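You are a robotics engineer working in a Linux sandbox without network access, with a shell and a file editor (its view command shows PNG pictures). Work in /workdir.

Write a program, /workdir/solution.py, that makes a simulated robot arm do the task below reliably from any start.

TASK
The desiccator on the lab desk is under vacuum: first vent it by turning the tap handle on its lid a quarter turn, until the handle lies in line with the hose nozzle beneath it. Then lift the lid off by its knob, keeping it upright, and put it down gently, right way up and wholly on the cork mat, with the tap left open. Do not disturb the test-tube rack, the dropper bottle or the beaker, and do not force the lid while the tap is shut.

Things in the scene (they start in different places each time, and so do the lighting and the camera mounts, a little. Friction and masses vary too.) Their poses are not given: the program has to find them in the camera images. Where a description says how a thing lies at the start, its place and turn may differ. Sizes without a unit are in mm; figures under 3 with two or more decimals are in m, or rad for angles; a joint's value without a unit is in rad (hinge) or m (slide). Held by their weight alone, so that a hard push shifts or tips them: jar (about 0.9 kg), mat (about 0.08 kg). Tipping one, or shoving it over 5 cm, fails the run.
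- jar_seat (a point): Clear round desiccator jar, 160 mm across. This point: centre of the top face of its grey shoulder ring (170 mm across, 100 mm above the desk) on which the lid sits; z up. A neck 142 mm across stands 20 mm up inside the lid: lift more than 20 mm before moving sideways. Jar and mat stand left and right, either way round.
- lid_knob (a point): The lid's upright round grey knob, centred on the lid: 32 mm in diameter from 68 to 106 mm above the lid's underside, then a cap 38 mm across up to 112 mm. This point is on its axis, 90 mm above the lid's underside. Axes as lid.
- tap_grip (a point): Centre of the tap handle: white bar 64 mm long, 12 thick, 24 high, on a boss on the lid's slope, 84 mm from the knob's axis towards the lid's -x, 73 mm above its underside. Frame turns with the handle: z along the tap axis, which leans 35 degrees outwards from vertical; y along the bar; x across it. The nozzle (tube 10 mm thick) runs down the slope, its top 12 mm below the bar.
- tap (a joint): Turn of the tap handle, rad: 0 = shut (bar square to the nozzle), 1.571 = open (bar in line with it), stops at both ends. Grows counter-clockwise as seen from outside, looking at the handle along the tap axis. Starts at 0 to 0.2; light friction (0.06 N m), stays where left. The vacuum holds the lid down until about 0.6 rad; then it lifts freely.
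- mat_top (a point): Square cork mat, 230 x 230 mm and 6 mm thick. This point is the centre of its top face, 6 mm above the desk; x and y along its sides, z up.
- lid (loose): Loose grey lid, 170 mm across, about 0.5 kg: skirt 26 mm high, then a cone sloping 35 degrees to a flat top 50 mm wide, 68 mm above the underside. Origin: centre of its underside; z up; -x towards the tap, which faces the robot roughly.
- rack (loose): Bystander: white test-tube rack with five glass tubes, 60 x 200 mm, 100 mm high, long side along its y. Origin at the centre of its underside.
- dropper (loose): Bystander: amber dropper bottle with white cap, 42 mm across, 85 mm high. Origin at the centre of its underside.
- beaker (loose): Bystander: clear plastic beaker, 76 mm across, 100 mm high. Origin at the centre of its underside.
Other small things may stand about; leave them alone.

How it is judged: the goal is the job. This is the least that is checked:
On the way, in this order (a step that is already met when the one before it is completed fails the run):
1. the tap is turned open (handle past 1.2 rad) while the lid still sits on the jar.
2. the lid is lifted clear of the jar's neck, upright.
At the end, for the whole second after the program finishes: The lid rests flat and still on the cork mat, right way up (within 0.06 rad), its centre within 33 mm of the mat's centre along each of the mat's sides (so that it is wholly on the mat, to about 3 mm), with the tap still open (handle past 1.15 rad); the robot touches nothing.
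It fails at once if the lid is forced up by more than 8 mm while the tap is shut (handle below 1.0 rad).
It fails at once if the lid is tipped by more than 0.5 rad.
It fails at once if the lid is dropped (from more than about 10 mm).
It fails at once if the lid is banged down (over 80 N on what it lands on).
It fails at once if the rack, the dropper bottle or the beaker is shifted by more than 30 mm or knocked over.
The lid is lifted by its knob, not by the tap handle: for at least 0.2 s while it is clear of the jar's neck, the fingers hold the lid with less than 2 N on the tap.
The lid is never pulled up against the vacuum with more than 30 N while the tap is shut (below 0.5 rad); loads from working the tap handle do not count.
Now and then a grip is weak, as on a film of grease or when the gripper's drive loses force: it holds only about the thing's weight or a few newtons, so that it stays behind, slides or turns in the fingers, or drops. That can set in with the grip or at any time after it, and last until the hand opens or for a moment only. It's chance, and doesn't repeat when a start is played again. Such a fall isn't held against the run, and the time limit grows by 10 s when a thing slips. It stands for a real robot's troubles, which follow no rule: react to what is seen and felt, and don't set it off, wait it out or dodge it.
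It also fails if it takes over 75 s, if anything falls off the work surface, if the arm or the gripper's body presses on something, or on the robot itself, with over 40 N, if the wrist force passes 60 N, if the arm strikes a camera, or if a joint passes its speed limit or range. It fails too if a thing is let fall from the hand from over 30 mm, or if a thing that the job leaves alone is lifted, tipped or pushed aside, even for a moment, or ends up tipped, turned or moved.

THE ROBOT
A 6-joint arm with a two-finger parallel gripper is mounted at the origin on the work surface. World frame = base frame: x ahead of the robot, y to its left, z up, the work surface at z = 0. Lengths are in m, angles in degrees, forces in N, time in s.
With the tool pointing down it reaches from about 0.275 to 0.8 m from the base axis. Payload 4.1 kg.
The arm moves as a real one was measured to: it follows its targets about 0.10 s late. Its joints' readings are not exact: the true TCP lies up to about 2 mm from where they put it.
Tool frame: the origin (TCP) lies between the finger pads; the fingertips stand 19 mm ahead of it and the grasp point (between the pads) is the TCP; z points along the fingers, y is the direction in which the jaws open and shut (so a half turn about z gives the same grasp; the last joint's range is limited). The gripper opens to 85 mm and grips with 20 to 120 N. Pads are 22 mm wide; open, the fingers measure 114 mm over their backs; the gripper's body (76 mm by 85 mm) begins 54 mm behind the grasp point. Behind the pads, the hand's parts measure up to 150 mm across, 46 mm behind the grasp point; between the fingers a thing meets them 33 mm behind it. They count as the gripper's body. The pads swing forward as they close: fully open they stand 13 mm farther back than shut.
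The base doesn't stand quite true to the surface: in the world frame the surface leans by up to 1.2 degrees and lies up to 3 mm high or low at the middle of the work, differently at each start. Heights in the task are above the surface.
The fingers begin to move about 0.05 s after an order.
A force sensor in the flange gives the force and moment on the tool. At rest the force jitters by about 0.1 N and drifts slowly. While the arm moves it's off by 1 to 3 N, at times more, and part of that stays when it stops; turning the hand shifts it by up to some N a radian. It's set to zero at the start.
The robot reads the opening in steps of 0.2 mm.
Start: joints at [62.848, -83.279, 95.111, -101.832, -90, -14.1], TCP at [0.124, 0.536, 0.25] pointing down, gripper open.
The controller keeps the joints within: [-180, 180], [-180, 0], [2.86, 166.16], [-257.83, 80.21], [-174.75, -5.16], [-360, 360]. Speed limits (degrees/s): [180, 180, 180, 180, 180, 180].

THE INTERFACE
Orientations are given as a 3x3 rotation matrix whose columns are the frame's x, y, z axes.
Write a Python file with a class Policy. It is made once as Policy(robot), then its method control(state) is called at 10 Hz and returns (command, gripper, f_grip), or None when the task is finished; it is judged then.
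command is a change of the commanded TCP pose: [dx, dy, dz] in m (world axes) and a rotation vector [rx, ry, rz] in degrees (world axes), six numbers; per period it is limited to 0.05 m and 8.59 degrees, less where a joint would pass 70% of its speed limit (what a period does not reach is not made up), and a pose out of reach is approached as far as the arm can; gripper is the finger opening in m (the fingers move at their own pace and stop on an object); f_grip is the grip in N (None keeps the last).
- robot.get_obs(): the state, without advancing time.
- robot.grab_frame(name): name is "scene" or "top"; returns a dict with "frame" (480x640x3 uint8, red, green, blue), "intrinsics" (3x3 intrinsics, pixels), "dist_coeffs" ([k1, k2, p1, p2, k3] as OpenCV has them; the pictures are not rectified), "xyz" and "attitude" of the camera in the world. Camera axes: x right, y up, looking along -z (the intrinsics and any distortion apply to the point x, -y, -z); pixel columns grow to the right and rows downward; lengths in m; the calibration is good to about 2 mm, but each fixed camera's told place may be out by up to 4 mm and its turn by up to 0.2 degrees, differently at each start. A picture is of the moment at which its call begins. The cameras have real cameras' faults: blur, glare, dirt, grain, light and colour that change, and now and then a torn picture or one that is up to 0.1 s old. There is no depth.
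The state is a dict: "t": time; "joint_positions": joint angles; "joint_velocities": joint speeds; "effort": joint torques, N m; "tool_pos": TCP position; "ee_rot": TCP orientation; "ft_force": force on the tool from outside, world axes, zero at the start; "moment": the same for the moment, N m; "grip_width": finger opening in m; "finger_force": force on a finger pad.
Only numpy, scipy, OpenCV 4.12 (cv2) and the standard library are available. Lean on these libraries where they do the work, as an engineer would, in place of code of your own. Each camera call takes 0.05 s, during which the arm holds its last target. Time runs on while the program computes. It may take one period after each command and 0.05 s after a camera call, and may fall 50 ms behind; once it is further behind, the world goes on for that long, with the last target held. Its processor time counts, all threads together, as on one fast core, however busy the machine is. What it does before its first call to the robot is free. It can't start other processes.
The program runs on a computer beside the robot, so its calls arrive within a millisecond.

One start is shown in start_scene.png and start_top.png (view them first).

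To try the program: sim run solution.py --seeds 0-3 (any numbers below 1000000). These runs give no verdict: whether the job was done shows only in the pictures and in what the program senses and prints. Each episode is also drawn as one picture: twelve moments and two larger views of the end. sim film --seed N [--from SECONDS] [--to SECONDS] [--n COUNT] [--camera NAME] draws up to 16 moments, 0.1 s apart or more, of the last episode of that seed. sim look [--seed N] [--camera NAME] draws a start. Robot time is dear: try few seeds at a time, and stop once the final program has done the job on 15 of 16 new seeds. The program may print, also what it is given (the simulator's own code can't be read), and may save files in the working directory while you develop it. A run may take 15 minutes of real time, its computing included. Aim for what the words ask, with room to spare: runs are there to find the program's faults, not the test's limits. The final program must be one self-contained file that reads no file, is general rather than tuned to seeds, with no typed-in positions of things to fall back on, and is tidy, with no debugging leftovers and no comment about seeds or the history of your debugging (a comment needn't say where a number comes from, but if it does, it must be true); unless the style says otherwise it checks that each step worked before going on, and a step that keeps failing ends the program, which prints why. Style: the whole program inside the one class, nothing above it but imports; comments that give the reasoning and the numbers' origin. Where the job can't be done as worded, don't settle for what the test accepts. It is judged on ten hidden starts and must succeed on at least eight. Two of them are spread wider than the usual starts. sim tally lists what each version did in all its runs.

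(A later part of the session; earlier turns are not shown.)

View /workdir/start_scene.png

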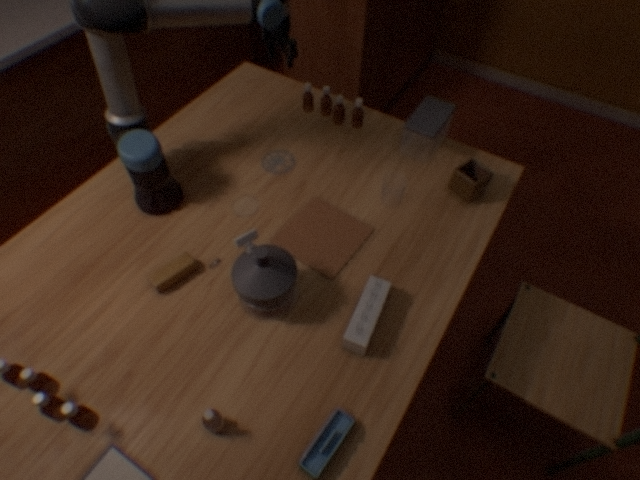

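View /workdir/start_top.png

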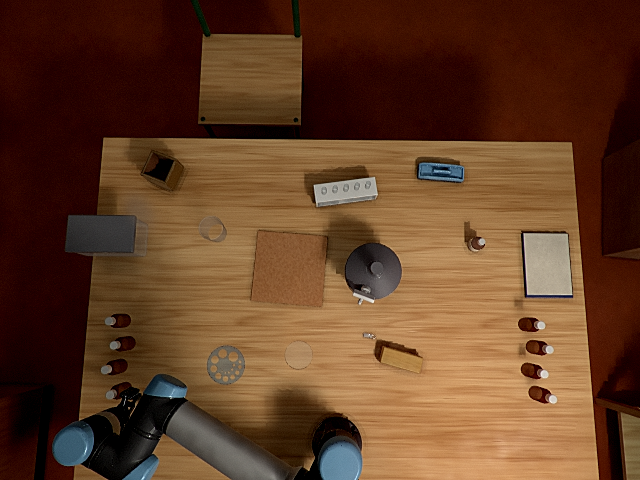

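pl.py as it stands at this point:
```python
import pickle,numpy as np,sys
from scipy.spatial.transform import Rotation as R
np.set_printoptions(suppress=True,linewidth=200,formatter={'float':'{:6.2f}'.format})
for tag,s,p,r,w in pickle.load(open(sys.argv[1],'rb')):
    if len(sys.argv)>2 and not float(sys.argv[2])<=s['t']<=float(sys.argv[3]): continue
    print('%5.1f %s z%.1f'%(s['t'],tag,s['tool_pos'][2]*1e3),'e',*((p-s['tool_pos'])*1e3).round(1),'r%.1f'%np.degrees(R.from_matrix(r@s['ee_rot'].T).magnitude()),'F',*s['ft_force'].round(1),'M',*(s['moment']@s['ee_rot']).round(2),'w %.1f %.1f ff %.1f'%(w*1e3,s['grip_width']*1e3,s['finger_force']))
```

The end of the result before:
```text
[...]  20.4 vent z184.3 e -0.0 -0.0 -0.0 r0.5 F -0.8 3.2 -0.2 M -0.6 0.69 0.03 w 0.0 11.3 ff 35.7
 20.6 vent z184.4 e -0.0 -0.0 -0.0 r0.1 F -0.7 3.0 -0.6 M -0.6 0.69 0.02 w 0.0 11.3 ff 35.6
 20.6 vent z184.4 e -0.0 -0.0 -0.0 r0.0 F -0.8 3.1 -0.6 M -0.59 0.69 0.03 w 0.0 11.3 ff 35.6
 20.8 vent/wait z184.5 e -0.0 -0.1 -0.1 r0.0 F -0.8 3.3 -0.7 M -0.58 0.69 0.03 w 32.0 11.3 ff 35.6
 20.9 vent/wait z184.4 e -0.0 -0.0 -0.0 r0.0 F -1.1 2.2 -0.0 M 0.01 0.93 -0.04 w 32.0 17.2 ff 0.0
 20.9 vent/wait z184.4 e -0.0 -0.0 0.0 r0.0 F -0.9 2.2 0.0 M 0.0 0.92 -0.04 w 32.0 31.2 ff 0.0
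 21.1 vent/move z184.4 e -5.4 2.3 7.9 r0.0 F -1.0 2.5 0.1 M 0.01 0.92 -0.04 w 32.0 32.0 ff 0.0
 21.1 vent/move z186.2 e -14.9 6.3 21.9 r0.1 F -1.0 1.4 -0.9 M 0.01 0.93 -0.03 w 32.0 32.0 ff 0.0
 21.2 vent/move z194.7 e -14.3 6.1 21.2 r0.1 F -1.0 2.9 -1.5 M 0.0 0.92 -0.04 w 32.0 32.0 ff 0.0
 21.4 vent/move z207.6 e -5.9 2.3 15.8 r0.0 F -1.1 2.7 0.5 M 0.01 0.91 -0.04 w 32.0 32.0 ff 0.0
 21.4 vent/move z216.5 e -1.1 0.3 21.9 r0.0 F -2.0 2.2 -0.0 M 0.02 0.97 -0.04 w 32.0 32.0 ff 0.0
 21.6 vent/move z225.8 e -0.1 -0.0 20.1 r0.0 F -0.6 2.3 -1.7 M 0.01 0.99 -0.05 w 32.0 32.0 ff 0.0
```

```bash
cd /workdir; python3 pl.py data/L1.pkl 21 34 | grep -v feel_betw;  python3 pl.py data/L3.pkl 29 38 | tail -62 | head -50
```

View /workdir/pics/film_25_1.png

```text
 21.0 vent z182.5 e -0.0 -0.0 -0.0 r1.5 F -2.5 8.5 2.0 M -0.08 1.09 0.18 w 0.0 11.3 ff 36.7
 21.1 vent z182.5 e 0.0 0.0 -0.0 r0.5 F -2.4 8.4 1.9 M -0.08 1.09 0.18 w 0.0 11.3 ff 36.7
 21.2 vent z182.5 e -0.0 0.0 -0.0 r0.1 F -2.1 8.5 1.7 M -0.08 1.08 0.18 w 0.0 11.3 ff 36.7
 21.3 vent z182.5 e 0.0 -0.0 0.0 r0.0 F -2.1 8.5 2.0 M -0.09 1.08 0.19 w 0.0 11.3 ff 36.7
 21.4 vent/wait z182.5 e 0.0 -0.0 0.0 r0.0 F -2.4 8.5 2.0 M -0.09 1.07 0.19 w 32.0 11.3 ff 36.7
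 21.5 vent/wait z182.8 e -0.1 0.0 -0.2 r0.0 F -2.8 8.5 1.4 M -0.04 0.97 0.12 w 32.0 17.2 ff 0.0
 21.6 vent/wait z182.5 e 0.0 0.0 -0.0 r0.0 F -2.1 8.3 1.7 M -0.03 0.97 0.12 w 32.0 31.2 ff 0.0
 21.7 vent/move z182.5 e -5.7 -0.3 8.2 r0.0 F -2.2 8.2 1.4 M -0.03 0.98 0.12 w 32.0 32.0 ff 0.0
 21.8 vent/move z184.4 e -15.4 -0.9 22.9 r0.1 F -1.9 8.7 1.2 M -0.03 0.98 0.13 w 32.0 32.0 ff 0.0
 21.9 vent/move z193.4 e -14.8 -0.8 22.1 r0.1 F -1.4 8.7 -0.6 M -0.02 0.97 0.12 w 32.0 32.0 ff 0.0
 22.0 vent/move z206.9 e -6.1 -0.2 16.1 r0.0 F -2.7 8.9 0.9 M -0.03 0.95 0.12 w 32.0 32.0 ff 0.0
 22.1 vent/move z216.1 e -1.1 0.0 21.9 r0.0 F -2.7 8.9 0.3 M -0.04 1.02 0.12 w 32.0 32.0 ff 0.0
 22.2 vent/move z225.4 e -0.1 0.0 20.1 r0.0 F -1.7 8.5 0.1 M -0.03 1.03 0.13 w 32.0 32.0 ff 0.0
 22.3 transfer/move z237.7 e 4.1 0.3 7.8 r1.4 F -2.6 8.7 2.1 M -0.03 0.92 0.13 w 56.0 32.0 ff 0.0
 22.4 transfer/move z244.3 e 15.1 0.8 1.3 r4.8 F -3.3 8.3 1.5 M -0.04 0.98 0.12 w 56.0 37.9 ff 0.0
 22.5 transfer/move z245.2 e 27.8 1.5 0.3 r8.7 F -4.3 8.7 0.7 M -0.03 1.07 0.12 w 56.0 52.8 ff 0.0
 22.6 transfer/move z245.4 e 36.8 2.3 0.1 r11.5 F -4.0 7.3 1.6 M -0.01 0.95 0.13 w 56.0 56.0 ff 0.0
 22.7 transfer/move z245.6 e 40.0 2.7 -0.1 r12.6 F -2.6 6.6 1.0 M -0.0 0.75 0.12 w 56.0 56.0 ff 0.0
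 22.8 transfer/move z245.9 e 37.1 2.6 -0.3 r11.8 F -1.4 9.1 1.7 M -0.01 0.49 0.13 w 56.0 56.0 ff 0.0
 22.9 transfer/move z245.9 e 28.6 2.1 -0.3 r9.2 F 0.3 9.1 2.0 M -0.01 0.24 0.14 w 56.0 56.0 ff 0.0
 23.0 transfer/move z245.8 e 15.7 1.2 -0.2 r5.2 F 0.5 8.9 0.1 M -0.03 0.03 0.14 w 56.0 56.0 ff 0.0
 23.1 transfer/approach/move z245.5 e 4.8 0.4 -1.5 r1.7 F 0.4 8.7 -0.8 M -0.03 -0.12 0.13 w 56.0 56.0 ff 0.0
 23.2 transfer/approach/move z244.9 e 0.5 0.0 -5.8 r0.3 F 1.0 8.5 0.3 M -0.03 -0.1 0.14 w 56.0 56.0 ff 0.0
 23.3 transfer/approach/move z242.9 e -0.1 -0.0 -11.0 r0.1 F -0.6 8.8 1.0 M -0.03 -0.01 0.14 w 56.0 56.0 ff 0.0
 23.4 transfer/approach/move z238.1 e -0.1 0.0 -15.2 r0.0 F 0.3 9.3 0.8 M -0.03 -0.01 0.14 w 56.0 56.0 ff 0.0
 23.5 transfer/approach/move z230.8 e -0.1 0.0 -17.5 r0.0 F 0.4 8.6 0.2 M -0.03 -0.0 0.14 w 56.0 56.0 ff 0.0
 23.6 transfer/approach/move z222.0 e -0.1 0.0 -17.6 r0.0 F -0.4 8.3 0.3 M -0.03 0.01 0.14 w 56.0 56.0 ff 0.0
 23.7 transfer/approach/move z212.6 e -0.0 0.0 -15.6 r0.0 F -0.5 8.5 -0.3 M -0.03 0.0 0.14 w 56.0 56.0 ff 0.0
 23.8 transfer/approach/move z203.9 e 0.0 0.0 -11.7 r0.0 F 0.7 8.0 0.4 M -0.03 0.0 0.14 w 56.0 56.0 ff 0.0
 23.9 transfer/approach/move z197.0 e 0.0 -0.0 -6.4 r0.0 F 0.5 8.6 -0.1 M -0.03 0.0 0.15 w 56.0 56.0 ff 0.0
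 24.0 transfer/approach/move z192.6 e 0.0 -0.0 -2.0 r0.0 F 0.7 8.7 -0.0 M -0.03 -0.01 0.14 w 56.0 56.0 ff 0.0
 24.1 transfer/approach/move z190.8 e 0.1 -0.0 -0.2 r0.0 F -0.1 8.5 0.5 M -0.03 -0.0 0.13 w 56.0 56.0 ff 0.0
 24.2 transfer/approach/move z190.6 e 0.0 -0.0 0.0 r0.0 F -0.1 8.6 0.6 M -0.03 0.01 0.14 w 56.0 56.0 ff 0.0
 25.8 transfer/move z190.6 e -0.0 -0.0 -0.0 r0.0 F 0.1 8.5 0.9 M -0.03 0.0 0.14 w 45.0 44.3 ff 0.0
 25.9 transfer/move z190.6 e 0.0 0.0 0.0 r0.0 F -0.1 9.0 1.0 M -0.03 -0.0 0.14 w 45.0 44.9 ff 0.0
 26.0 transfer/move z190.6 e 0.0 0.0 0.0 r0.0 F -0.2 8.8 0.9 M -0.03 0.01 0.14 w 45.0 44.9 ff 0.0
 26.1 transfer/move z190.6 e 0.0 0.0 0.0 r0.0 F -0.0 8.8 0.4 M -0.03 0.0 0.14 w 45.0 44.9 ff 0.0
 26.2 transfer/weigh z190.6 e 0.0 0.0 0.0 r0.0 F 0.4 8.4 0.6 M -0.03 0.0 0.14 w 45.0 44.9 ff 0.0
 26.3 transfer/weigh z190.6 e 0.0 0.0 0.0 r0.0 F 0.3 8.7 0.8 M -0.03 0.01 0.15 w 45.0 44.9 ff 0.0
 26.4 transfer/weigh z190.6 e 0.0 0.0 0.0 r0.0 F 0.1 8.5 0.5 M -0.03 0.0 0.14 w 45.0 44.9 ff 0.0
 26.5 transfer/close z190.6 e 0.0 0.0 -0.0 r0.0 F -0.3 8.5 0.5 M -0.03 0.0 0.15 w 0.0 44.9 ff 0.0
 26.6 transfer/close/relax z190.6 e 0.0 0.0 0.0 r0.0 F -0.2 8.9 0.5 M -0.03 -0.0 0.14 w 0.0 39.0 ff 0.0
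 26.7 transfer/close/relax z191.0 e -0.0 -0.0 -0.2 r0.0 F -1.5 9.4 5.2 M -0.41 0.36 0.15 w 0.0 34.7 ff 78.8
 26.8 transfer/close/relax z191.0 e -0.0 -0.0 -0.1 r0.0 F -0.4 9.0 0.8 M 0.0 0.04 0.12 w 0.0 34.4 ff 79.9
 26.9 transfer/close/relax z190.9 e 0.0 -0.0 0.0 r0.0 F -0.2 8.7 0.7 M -0.05 0.09 0.11 w 0.0 34.4 ff 77.3
 27.0 transfer/close/relax z190.9 e 0.0 -0.0 0.0 r0.0 F -0.1 8.9 0.2 M -0.02 0.07 0.11 w 0.0 34.4 ff 77.3
 27.1 transfer/close/relax z190.9 e 0.0 0.0 0.0 r0.0 F 0.2 8.7 0.3 M -0.01 0.03 0.11 w 0.0 34.4 ff 77.0
 27.2 transfer/lift_off/touch z190.9 e 0.0 -0.0 0.7 r0.0 F 0.7 8.2 -0.2 M 0.01 -0.04 0.11 w 0.0 34.9 ff 64.0
 27.3 transfer/lift_off/touch z190.9 e 0.0 -0.0 1.2 r0.0 F 0.9 8.1 -2.8 M 0.08 -0.16 0.12 w 0.0 34.9 ff 63.9
 27.4 transfer/lift_off/touch z191.1 e 0.2 -0.1 1.6 r0.1 F -0.1 8.6 -5.3 M -0.02 0.03 0.13 w 0.0 34.9 ff 63.8
 27.5 transfer/lift_off/touch z191.6 e 0.2 -0.1 1.7 r0.1 F -0.0 8.9 -5.4 M -0.02 -0.0 0.14 w 0.0 35.1 ff 63.8
 27.6 transfer/lift_off/touch z192.2 e 0.2 -0.1 1.7 r0.1 F 0.0 8.9 -5.4 M -0.06 0.02 0.14 w 0.0 35.3 ff 63.8
 27.7 transfer/lift_off/touch z192.8 e 0.2 -0.1 1.7 r0.1 F -0.1 8.8 -5.5 M -0.06 0.02 0.14 w 0.0 35.3 ff 63.8
 27.8 transfer/lift_off/touch z193.4 e 0.2 -0.1 1.7 r0.1 F 0.4 8.9 -5.3 M -0.01 0.01 0.14 w 0.0 35.5 ff 63.8
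 27.9 transfer/lift_off/weigh z194.0 e 0.2 -0.1 1.1 r0.1 F 0.6 9.2 -5.0 M -0.03 -0.06 0.15 w 0.0 35.5 ff 63.7
 28.0 transfer/lift_off/weigh z194.6 e 0.2 -0.1 0.5 r0.1 F 0.4 8.7 -4.0 M -0.04 0.04 0.14 w 0.0 35.5 ff 62.8
 28.1 transfer/lift_off/weigh z194.7 e 0.2 -0.1 0.4 r0.1 F 0.9 8.5 -4.4 M 0.02 -0.09 0.14 w 0.0 35.5 ff 62.8
 28.2 transfer/move z194.7 e 0.2 -0.1 1.7 r0.1 F 0.9 8.6 -4.5 M 0.01 -0.09 0.14 w 0.0 35.5 ff 62.8
 28.3 transfer/move z194.9 e 0.2 -0.1 5.0 r0.1 F 0.7 8.2 -5.0 M -0.03 0.02 0.14 w 0.0 35.5 ff 62.6
 28.4 transfer/move z196.5 e 0.3 -0.1 9.1 r0.1 F -0.3 7.9 -6.0 M 0.0 0.0 0.14 w 0.0 35.5 ff 61.4
 28.5 transfer/move z200.2 e 0.3 -0.1 12.4 r0.1 F 0.2 8.4 -5.0 M 0.02 0.0 0.14 w 0.0 35.5 ff 58.4
 28.6 transfer/move z205.9 e 0.2 -0.1 14.5 r0.1 F -0.2 8.1 -5.0 M 0.01 -0.02 0.14 w 0.0 35.5 ff 53.6
 28.7 transfer/move z212.9 e 0.2 -0.0 15.2 r0.1 F -0.1 8.6 -4.2 M 0.02 -0.05 0.15 w 0.0 35.5 ff 47.7
 28.8 transfer/move z220.6 e 0.1 -0.0 14.6 r0.1 F 0.4 9.0 -4.9 M 0.05 -0.08 0.15 w 0.0 34.7 ff 63.4
 28.9 transfer/set_down/touch z228.3 e 0.1 -0.0 5.8 r0.1 F 0.1 8.2 -4.1 M 0.09 -0.0 0.15 w 0.0 33.6 ff 63.6
 29.0 transfer/set_down/relax z233.9 e -0.1 0.0 0.0 r0.0 F 0.6 8.8 1.1 M -0.03 -0.02 0.15 w 0.0 19.4 ff 0.0
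 29.1 transfer/set_down/relax z234.1 e 0.0 -0.0 -0.1 r0.0 F 0.5 9.0 -0.5 M -0.03 -0.02 0.15 w 0.0 3.3 ff 0.0
 29.2 transfer/set_down/relax z234.0 e 0.0 -0.0 0.0 r0.0 F 0.8 8.6 -0.5 M -0.03 -0.02 0.15 w 0.0 0.0 ff 0.0
 29.3 transfer/set_down/relax z234.0 e -0.0 0.0 -0.0 r0.0 F 0.6 8.8 -0.6 M -0.03 -0.02 0.15 w 0.0 0.0 ff 0.0
 29.4 transfer/release z234.0 e 0.0 0.0 0.0 r0.0 F 0.7 9.2 -0.6 M -0.03 -0.02 0.15 w 32.0 0.0 ff 0.0
 29.5 transfer/release z234.0 e 0.0 -0.0 0.0 r0.0 F 0.9 9.0 -0.6 M -0.03 -0.02 0.14 w 34.0 5.9 ff 0.0
 29.6 transfer/release z234.0 e 0.0 0.0 0.0 r0.0 F 0.7 8.8 -0.4 M -0.03 -0.01 0.15 w 37.0 20.7 ff 0.0
 29.7 transfer/release z234.0 e 0.0 0.0 0.0 r0.0 F 0.4 9.2 -0.6 M -0.02 -0.02 0.15 w 56.0 35.5 ff 0.0
 29.8 transfer/release z234.0 e 0.0 0.0 0.0 r0.0 F 0.2 9.2 -0.5 M -0.04 -0.01 0.15 w 56.0 42.9 ff 0.0
 29.9 transfer/release z234.0 e 0.0 0.0 -0.0 r0.0 F 0.3 8.9 -0.6 M -0.03 -0.02 0.15 w 56.0 55.6 ff 0.0
 30.0 inspect/move z234.0 e 0.0 0.0 8.8 r0.0 F 0.3 9.2 -0.7 M -0.03 -0.02 0.14 w 56.0 56.0 ff 0.0
 30.1 inspect/move z236.0 e 0.1 -0.1 28.1 r0.1 F 0.6 9.1 -2.1 M -0.03 -0.02 0.15 w 56.0 56.0 ff 0.0
 30.2 inspect/move z246.3 e 0.1 -0.0 38.9 r0.1 F -0.2 8.7 -1.7 M -0.03 -0.02 0.15 w 56.0 56.0 ff 0.0
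 30.3 inspect/move z265.9 e -0.1 0.1 28.1 r0.0 F 1.1 8.5 -0.1 M -0.03 -0.03 0.14 w 56.0 56.0 ff 0.0
 30.4 inspect/move z284.3 e -0.3 0.1 9.7 r0.1 F 1.4 8.3 0.7 M -0.02 -0.02 0.14 w 56.0 56.0 ff 0.0
 30.5 inspect/move z292.8 e -0.2 0.1 1.2 r0.1 F 0.1 8.5 0.3 M -0.03 -0.01 0.14 w 56.0 56.0 ff 0.0
 30.6 inspect/move z294.0 e -0.0 0.0 0.0 r0.0 F 0.6 8.2 -0.5 M -0.03 -0.01 0.14 w 56.0 56.0 ff 0.0
 30.7 inspect/move z294.1 e -1.3 1.7 -0.0 r0.0 F 0.1 8.8 -0.7 M -0.03 -0.02 0.14 w 56.0 56.0 ff 0.0
 30.8 inspect/move z294.0 e -4.8 6.3 -0.1 r0.0 F 0.6 8.1 -0.3 M 0.0 -0.03 0.14 w 56.0 56.0 ff 0.0
 30.9 inspect/move z293.9 e -9.3 12.4 -0.1 r0.0 F 1.1 7.7 -0.4 M 0.02 -0.04 0.13 w 56.0 56.0 ff 0.0
 31.0 inspect/move z293.7 e -14.0 18.6 -0.3 r0.0 F 0.5 7.8 -0.5 M 0.02 -0.04 0.13 w 56.0 56.0 ff 0.0
 31.1 inspect/move z293.6 e -18.6 24.7 -0.4 r0.0 F 1.0 7.9 -0.7 M 0.03 -0.04 0.13 w 56.0 56.0 ff 0.0
 31.2 inspect/move z293.4 e -23.1 30.4 -0.6 r0.0 F 0.5 8.6 0.6 M 0.01 -0.04 0.14 w 56.0 56.0 ff 0.0
 31.3 inspect/move z293.1 e -27.2 35.9 -0.8 r0.0 F 0.5 8.2 -0.1 M 0.01 -0.04 0.14 w 56.0 56.0 ff 0.0
 31.4 inspect/move z292.8 e -31.1 40.9 -0.9 r0.0 F 0.4 7.8 1.8 M 0.01 -0.05 0.14 w 56.0 56.0 ff 0.0
 31.5 inspect/move z292.4 e -34.7 45.6 -1.1 r0.0 F 1.3 8.6 -0.7 M 0.01 -0.04 0.13 w 56.0 56.0 ff 0.0
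 31.6 inspect/move z291.9 e -38.0 49.7 -1.2 r0.0 F 2.0 8.2 -1.1 M -0.0 -0.04 0.14 w 56.0 56.0 ff 0.0
 31.7 inspect/move z291.4 e -40.8 53.3 -1.3 r0.0 F -0.6 7.1 1.3 M -0.01 -0.04 0.14 w 56.0 56.0 ff 0.0
 31.8 inspect/move z290.9 e -43.3 56.4 -1.4 r0.0 F 0.8 8.7 0.3 M -0.01 -0.04 0.13 w 56.0 56.0 ff 0.0
 31.9 inspect/move z290.2 e -45.3 58.9 -1.5 r0.0 F 0.2 8.6 -0.2 M -0.02 -0.02 0.15 w 56.0 56.0 ff 0.0
 32.0 inspect/move z289.6 e -46.8 60.8 -1.5 r0.0 F 0.0 7.5 -0.7 M -0.02 -0.03 0.13 w 56.0 56.0 ff 0.0
 32.1 inspect/move z288.9 e -47.9 62.0 -1.5 r0.0 F 0.3 7.6 -0.7 M -0.03 -0.03 0.12 w 56.0 56.0 ff 0.0
 32.2 inspect/move z288.1 e -48.5 62.7 -1.5 r0.0 F -0.4 7.6 0.0 M -0.04 -0.03 0.14 w 56.0 56.0 ff 0.0
 32.3 inspect/move z287.4 e -48.6 62.8 -1.5 r0.0 F 0.8 8.5 0.3 M -0.04 -0.02 0.14 w 56.0 56.0 ff 0.0
 32.4 inspect/move z286.7 e -48.2 62.2 -1.4 r0.0 F -0.2 9.6 -1.7 M -0.04 -0.02 0.14 w 56.0 56.0 ff 0.0
 32.5 inspect/move z286.0 e -47.3 61.0 -1.4 r0.0 F 0.5 8.0 -1.1 M -0.04 -0.02 0.13 w 56.0 56.0 ff 0.0
 32.6 inspect/move z285.3 e -45.9 59.2 -1.3 r0.0 F 0.5 8.5 -1.1 M -0.05 -0.02 0.14 w 56.0 56.0 ff 0.0
 32.7 inspect/move z284.6 e -44.0 56.8 -1.3 r0.0 F 0.4 7.6 0.3 M -0.05 -0.0 0.14 w 56.0 56.0 ff 0.0
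 32.8 inspect/move z284.0 e -41.6 53.8 -1.3 r0.0 F 0.3 7.6 0.8 M -0.06 0.0 0.13 w 56.0 56.0 ff 0.0
 32.9 inspect/move z283.4 e -38.8 50.3 -1.2 r0.0 F 0.1 9.0 1.6 M -0.06 0.01 0.14 w 56.0 56.0 ff 0.0
 33.0 inspect/move z282.8 e -35.6 46.2 -1.1 r0.0 F -0.7 9.2 0.1 M -0.06 0.0 0.14 w 56.0 56.0 ff 0.0
 33.1 inspect/move z282.3 e -32.0 41.6 -1.0 r0.0 F -0.0 7.9 -0.1 M -0.06 0.0 0.13 w 56.0 56.0 ff 0.0
 33.2 inspect/move z281.8 e -28.1 36.6 -0.9 r0.0 F 0.2 7.8 1.3 M -0.08 0.01 0.13 w 56.0 56.0 ff 0.0
 33.3 inspect/move z281.3 e -23.9 31.2 -0.8 r0.0 F 0.7 8.0 0.5 M -0.08 0.0 0.13 w 56.0 56.0 ff 0.0
 33.4 inspect/move z280.9 e -19.4 25.4 -0.6 r0.0 F -0.4 9.6 0.5 M -0.08 0.02 0.14 w 56.0 56.0 ff 0.0
 33.5 inspect/move z280.6 e -14.8 19.4 -0.4 r0.0 F -1.3 9.2 -0.3 M -0.08 0.02 0.14 w 56.0 56.0 ff 0.0
 33.6 inspect/move z280.3 e -10.0 13.2 -0.3 r0.0 F 0.7 8.0 0.9 M -0.08 0.03 0.13 w 56.0 56.0 ff 0.0
 33.7 inspect/move z280.1 e -5.2 6.9 -0.1 r0.0 F -0.3 8.8 -0.0 M -0.09 0.03 0.14 w 56.0 56.0 ff 0.0
 33.8 inspect/move z280.1 e -1.6 2.1 -0.1 r0.0 F 0.4 8.9 -0.3 M -0.09 0.03 0.14 w 56.0 56.0 ff 0.0
 33.9 inspect/move z279.9 e -0.2 0.3 0.1 r0.0 F 0.1 8.3 0.4 M -0.07 0.01 0.13 w 56.0 56.0 ff 0.0
 31.8 transfer/move z210.0 e -0.1 0.0 -35.6 r0.0 F -1.7 -0.3 -5.8 M 0.02 -0.03 -0.01 w 0.0 34.7 ff 79.9
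 31.9 transfer/move z191.3 e -0.0 -0.0 -33.1 r0.1 F -2.2 -1.3 -5.8 M 0.03 -0.04 -0.0 w 0.0 34.7 ff 80.0
 32.0 transfer/move z172.9 e 0.1 -0.1 -25.5 r0.1 F -3.3 -1.6 -5.6 M 0.02 -0.03 -0.01 w 0.0 34.7 ff 80.0
 32.1 transfer/move z157.5 e 0.3 -0.1 -13.9 r0.1 F -2.3 -1.4 -5.5 M 0.02 -0.03 -0.01 w 0.0 34.7 ff 80.0
 32.2 transfer/move z147.5 e 0.4 -0.2 -5.6 r0.1 F -2.2 -1.0 -6.8 M 0.02 -0.03 -0.01 w 0.0 34.7 ff 80.0
 32.3 transfer/move z143.2 e 0.3 -0.1 -6.1 r0.1 F -2.5 -1.0 -5.8 M 0.02 -0.04 -0.01 w 0.0 34.7 ff 80.0
 32.4 transfer/move z140.6 e 0.2 -0.1 -10.2 r0.1 F -3.0 -0.6 -4.2 M 0.03 -0.04 -0.01 w 0.0 34.7 ff 79.9
 32.5 transfer/move z135.7 e 0.2 -0.1 -13.0 r0.1 F -2.7 -0.8 -5.2 M 0.02 -0.04 -0.01 w 0.0 34.7 ff 79.9
 32.6 transfer/move z129.1 e 0.2 -0.1 -13.1 r0.1 F -1.7 -0.6 -4.6 M 0.02 -0.03 -0.01 w 0.0 34.7 ff 79.9
 32.7 transfer/move z121.8 e 0.2 -0.1 -10.5 r0.1 F -2.3 -0.9 -5.2 M 0.02 -0.03 -0.01 w 0.0 34.7 ff 80.0
 32.8 transfer/move z115.3 e 0.3 -0.1 -5.8 r0.1 F -2.6 -0.1 -5.3 M 0.02 -0.03 -0.01 w 0.0 34.7 ff 80.0
 32.9 transfer/move z111.0 e 0.3 -0.1 -1.5 r0.1 F -2.2 -1.1 -5.5 M 0.01 -0.03 -0.01 w 0.0 34.7 ff 80.0
 33.0 transfer/set_down/touch z109.3 e 0.3 -0.1 -0.3 r0.1 F -2.2 -0.2 -5.3 M 0.02 -0.03 -0.0 w 0.0 34.7 ff 80.0
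 33.1 transfer/set_down/touch z108.9 e 0.3 -0.1 -0.6 r0.1 F -2.4 -0.4 -4.5 M 0.01 -0.04 -0.01 w 0.0 34.7 ff 80.0
 33.2 transfer/set_down/touch z108.4 e 0.3 -0.1 -0.6 r0.1 F -2.3 -0.1 -4.8 M 0.01 -0.04 -0.01 w 0.0 34.7 ff 80.0
 33.3 transfer/set_down/touch z107.8 e 0.3 -0.1 -0.7 r0.1 F -2.3 -0.4 -5.0 M 0.02 -0.04 -0.0 w 0.0 34.7 ff 80.0
 33.4 transfer/set_down/touch z107.2 e 0.3 -0.1 -0.7 r0.1 F -2.4 -0.8 -5.6 M 0.02 -0.04 -0.01 w 0.0 34.7 ff 80.0
 33.5 transfer/set_down/touch z106.6 e 0.3 -0.1 -0.6 r0.1 F -2.3 -0.6 -5.2 M 0.02 -0.03 -0.0 w 0.0 34.7 ff 80.0
 33.6 transfer/set_down/touch z106.0 e 0.3 -0.1 -0.7 r0.1 F -2.4 -0.1 -5.1 M 0.02 -0.03 -0.0 w 0.0 34.7 ff 80.0
 33.7 transfer/set_down/touch z105.4 e 0.3 -0.1 -0.7 r0.1 F -2.3 -0.1 -5.1 M 0.02 -0.04 -0.01 w 0.0 34.7 ff 80.0
 33.8 transfer/set_down/touch z104.8 e 0.3 -0.1 -0.6 r0.1 F -2.0 0.2 -5.2 M 0.02 -0.04 -0.01 w 0.0 34.7 ff 80.0
 33.9 transfer/set_down/touch z104.2 e 0.3 -0.1 -0.7 r0.1 F -2.2 -0.2 -5.2 M 0.02 -0.04 -0.01 w 0.0 34.7 ff 80.0
 34.0 transfer/set_down/touch z103.6 e 0.3 -0.1 -0.7 r0.1 F -2.4 -0.7 -5.2 M 0.03 -0.03 -0.01 w 0.0 34.7 ff 80.0
 34.1 transfer/set_down/touch z103.0 e 0.3 -0.1 -0.7 r0.1 F -1.9 -0.4 -5.3 M 0.02 -0.04 -0.01 w 0.0 34.7 ff 80.0
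 34.2 transfer/set_down/touch z102.4 e 0.3 -0.1 -0.7 r0.1 F -2.2 -0.4 -5.4 M 0.02 -0.03 -0.01 w 0.0 34.7 ff 80.0
 34.3 transfer/set_down/touch z101.8 e 0.3 -0.1 -0.7 r0.1 F -2.0 -0.2 -5.2 M 0.02 -0.04 -0.0 w 0.0 34.7 ff 80.0
 34.4 transfer/set_down/touch z101.2 e 0.3 -0.1 -0.7 r0.1 F -2.6 -0.4 -4.8 M 0.02 -0.03 -0.01 w 0.0 34.7 ff 80.0
 34.5 transfer/set_down/touch z100.6 e 0.3 -0.1 -0.7 r0.1 F -1.8 -0.3 -5.1 M 0.02 -0.03 -0.01 w 0.0 34.7 ff 80.0
 34.6 transfer/set_down/touch z100.0 e 0.3 -0.1 -0.7 r0.1 F -2.1 -0.6 -5.4 M 0.02 -0.04 -0.01 w 0.0 34.7 ff 80.0
 34.7 transfer/set_down/touch z99.4 e 0.3 -0.1 -0.7 r0.1 F -2.0 -0.6 -5.4 M 0.02 -0.04 -0.0 w 0.0 34.7 ff 80.0
 34.8 transfer/set_down/touch z98.8 e 0.3 -0.1 -0.6 r0.1 F -1.8 -0.6 -4.9 M 0.02 -0.04 -0.01 w 0.0 34.7 ff 80.0
 34.9 transfer/set_down/touch z98.2 e 0.3 -0.1 -0.7 r0.1 F -1.9 -0.5 -5.1 M 0.02 -0.03 -0.0 w 0.0 34.7 ff 80.0
 35.0 transfer/set_down/touch z97.6 e 0.3 -0.1 -0.7 r0.1 F -2.6 -0.4 -5.8 M 0.02 -0.04 -0.01 w 0.0 34.7 ff 80.0
 35.1 transfer/set_down/touch z97.0 e 0.3 -0.1 -0.7 r0.1 F -2.3 -0.9 -5.0 M 0.02 -0.03 -0.02 w 0.0 34.7 ff 80.0
 35.2 transfer/set_down/touch z96.4 e 0.3 -0.1 -0.6 r0.1 F -2.3 -0.6 -5.7 M 0.03 -0.03 -0.01 w 0.0 34.7 ff 80.0
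 35.3 transfer/set_down/touch z95.8 e 0.3 -0.1 -0.7 r0.1 F -2.4 -0.3 -4.9 M 0.02 -0.02 -0.01 w 0.0 34.7 ff 80.0
 35.4 transfer/set_down/touch z95.3 e 0.2 -0.1 -0.7 r0.1 F -2.7 -0.3 -4.6 M 0.04 -0.04 -0.01 w 0.0 34.7 ff 79.9
 35.5 transfer/set_down/touch z94.8 e 0.2 -0.1 -0.8 r0.0 F -2.4 0.2 -2.3 M -0.03 -0.07 -0.02 w 0.0 34.7 ff 79.9
 35.6 transfer/set_down/touch z94.4 e 0.0 -0.1 -1.0 r0.0 F -3.6 1.5 2.7 M -0.26 0.3 0.0 w 0.0 34.7 ff 79.7
 35.7 transfer/set_down/relax z94.3 e -0.0 -0.0 -0.4 r0.0 F -6.0 1.5 8.9 M -0.39 0.98 0.01 w 0.0 34.7 ff 79.0
 35.8 transfer/set_down/relax z94.3 e -0.1 0.0 -0.1 r0.1 F -6.4 1.3 9.1 M -0.33 0.98 0.01 w 0.0 34.7 ff 78.6
 35.9 transfer/set_down/relax z94.3 e -0.0 -0.0 -0.1 r0.0 F -4.6 0.8 5.7 M -0.18 0.59 -0.0 w 0.0 34.7 ff 79.0
 36.0 transfer/set_down/relax z94.4 e -0.0 -0.0 -0.0 r0.0 F -4.3 0.9 3.4 M -0.14 0.47 -0.0 w 0.0 34.7 ff 79.2
 36.1 transfer/release z94.4 e -0.0 -0.0 -0.1 r0.0 F -3.7 0.2 1.8 M -0.07 0.36 0.0 w 34.7 34.7 ff 79.3
 36.2 transfer/release z94.4 e 0.0 -0.0 -0.1 r0.0 F -3.3 0.5 1.4 M -0.03 0.32 -0.01 w 36.7 34.7 ff 79.4
 36.3 transfer/release z94.2 e 0.1 -0.1 0.1 r0.0 F -2.1 0.5 -2.1 M -0.04 -0.09 -0.01 w 39.7 36.6 ff 19.7
 36.4 transfer/release z94.2 e 0.0 -0.0 0.1 r0.0 F -2.7 -0.6 0.2 M 0.02 0.02 -0.01 w 56.0 39.5 ff 0.0
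 36.5 transfer/release z94.3 e -0.0 -0.0 0.0 r0.0 F -2.6 -0.5 0.1 M 0.02 0.03 -0.01 w 56.0 45.6 ff 0.0
 36.6 transfer/release z94.3 e -0.0 0.0 -0.0 r0.0 F -2.7 -0.3 0.3 M 0.02 0.03 -0.0 w 56.0 55.8 ff 0.0
 36.7 inspect/move z94.3 e -0.0 0.0 8.8 r0.0 F -2.2 -0.6 -0.1 M 0.02 0.03 -0.01 w 56.0 56.0 ff 0.0
```

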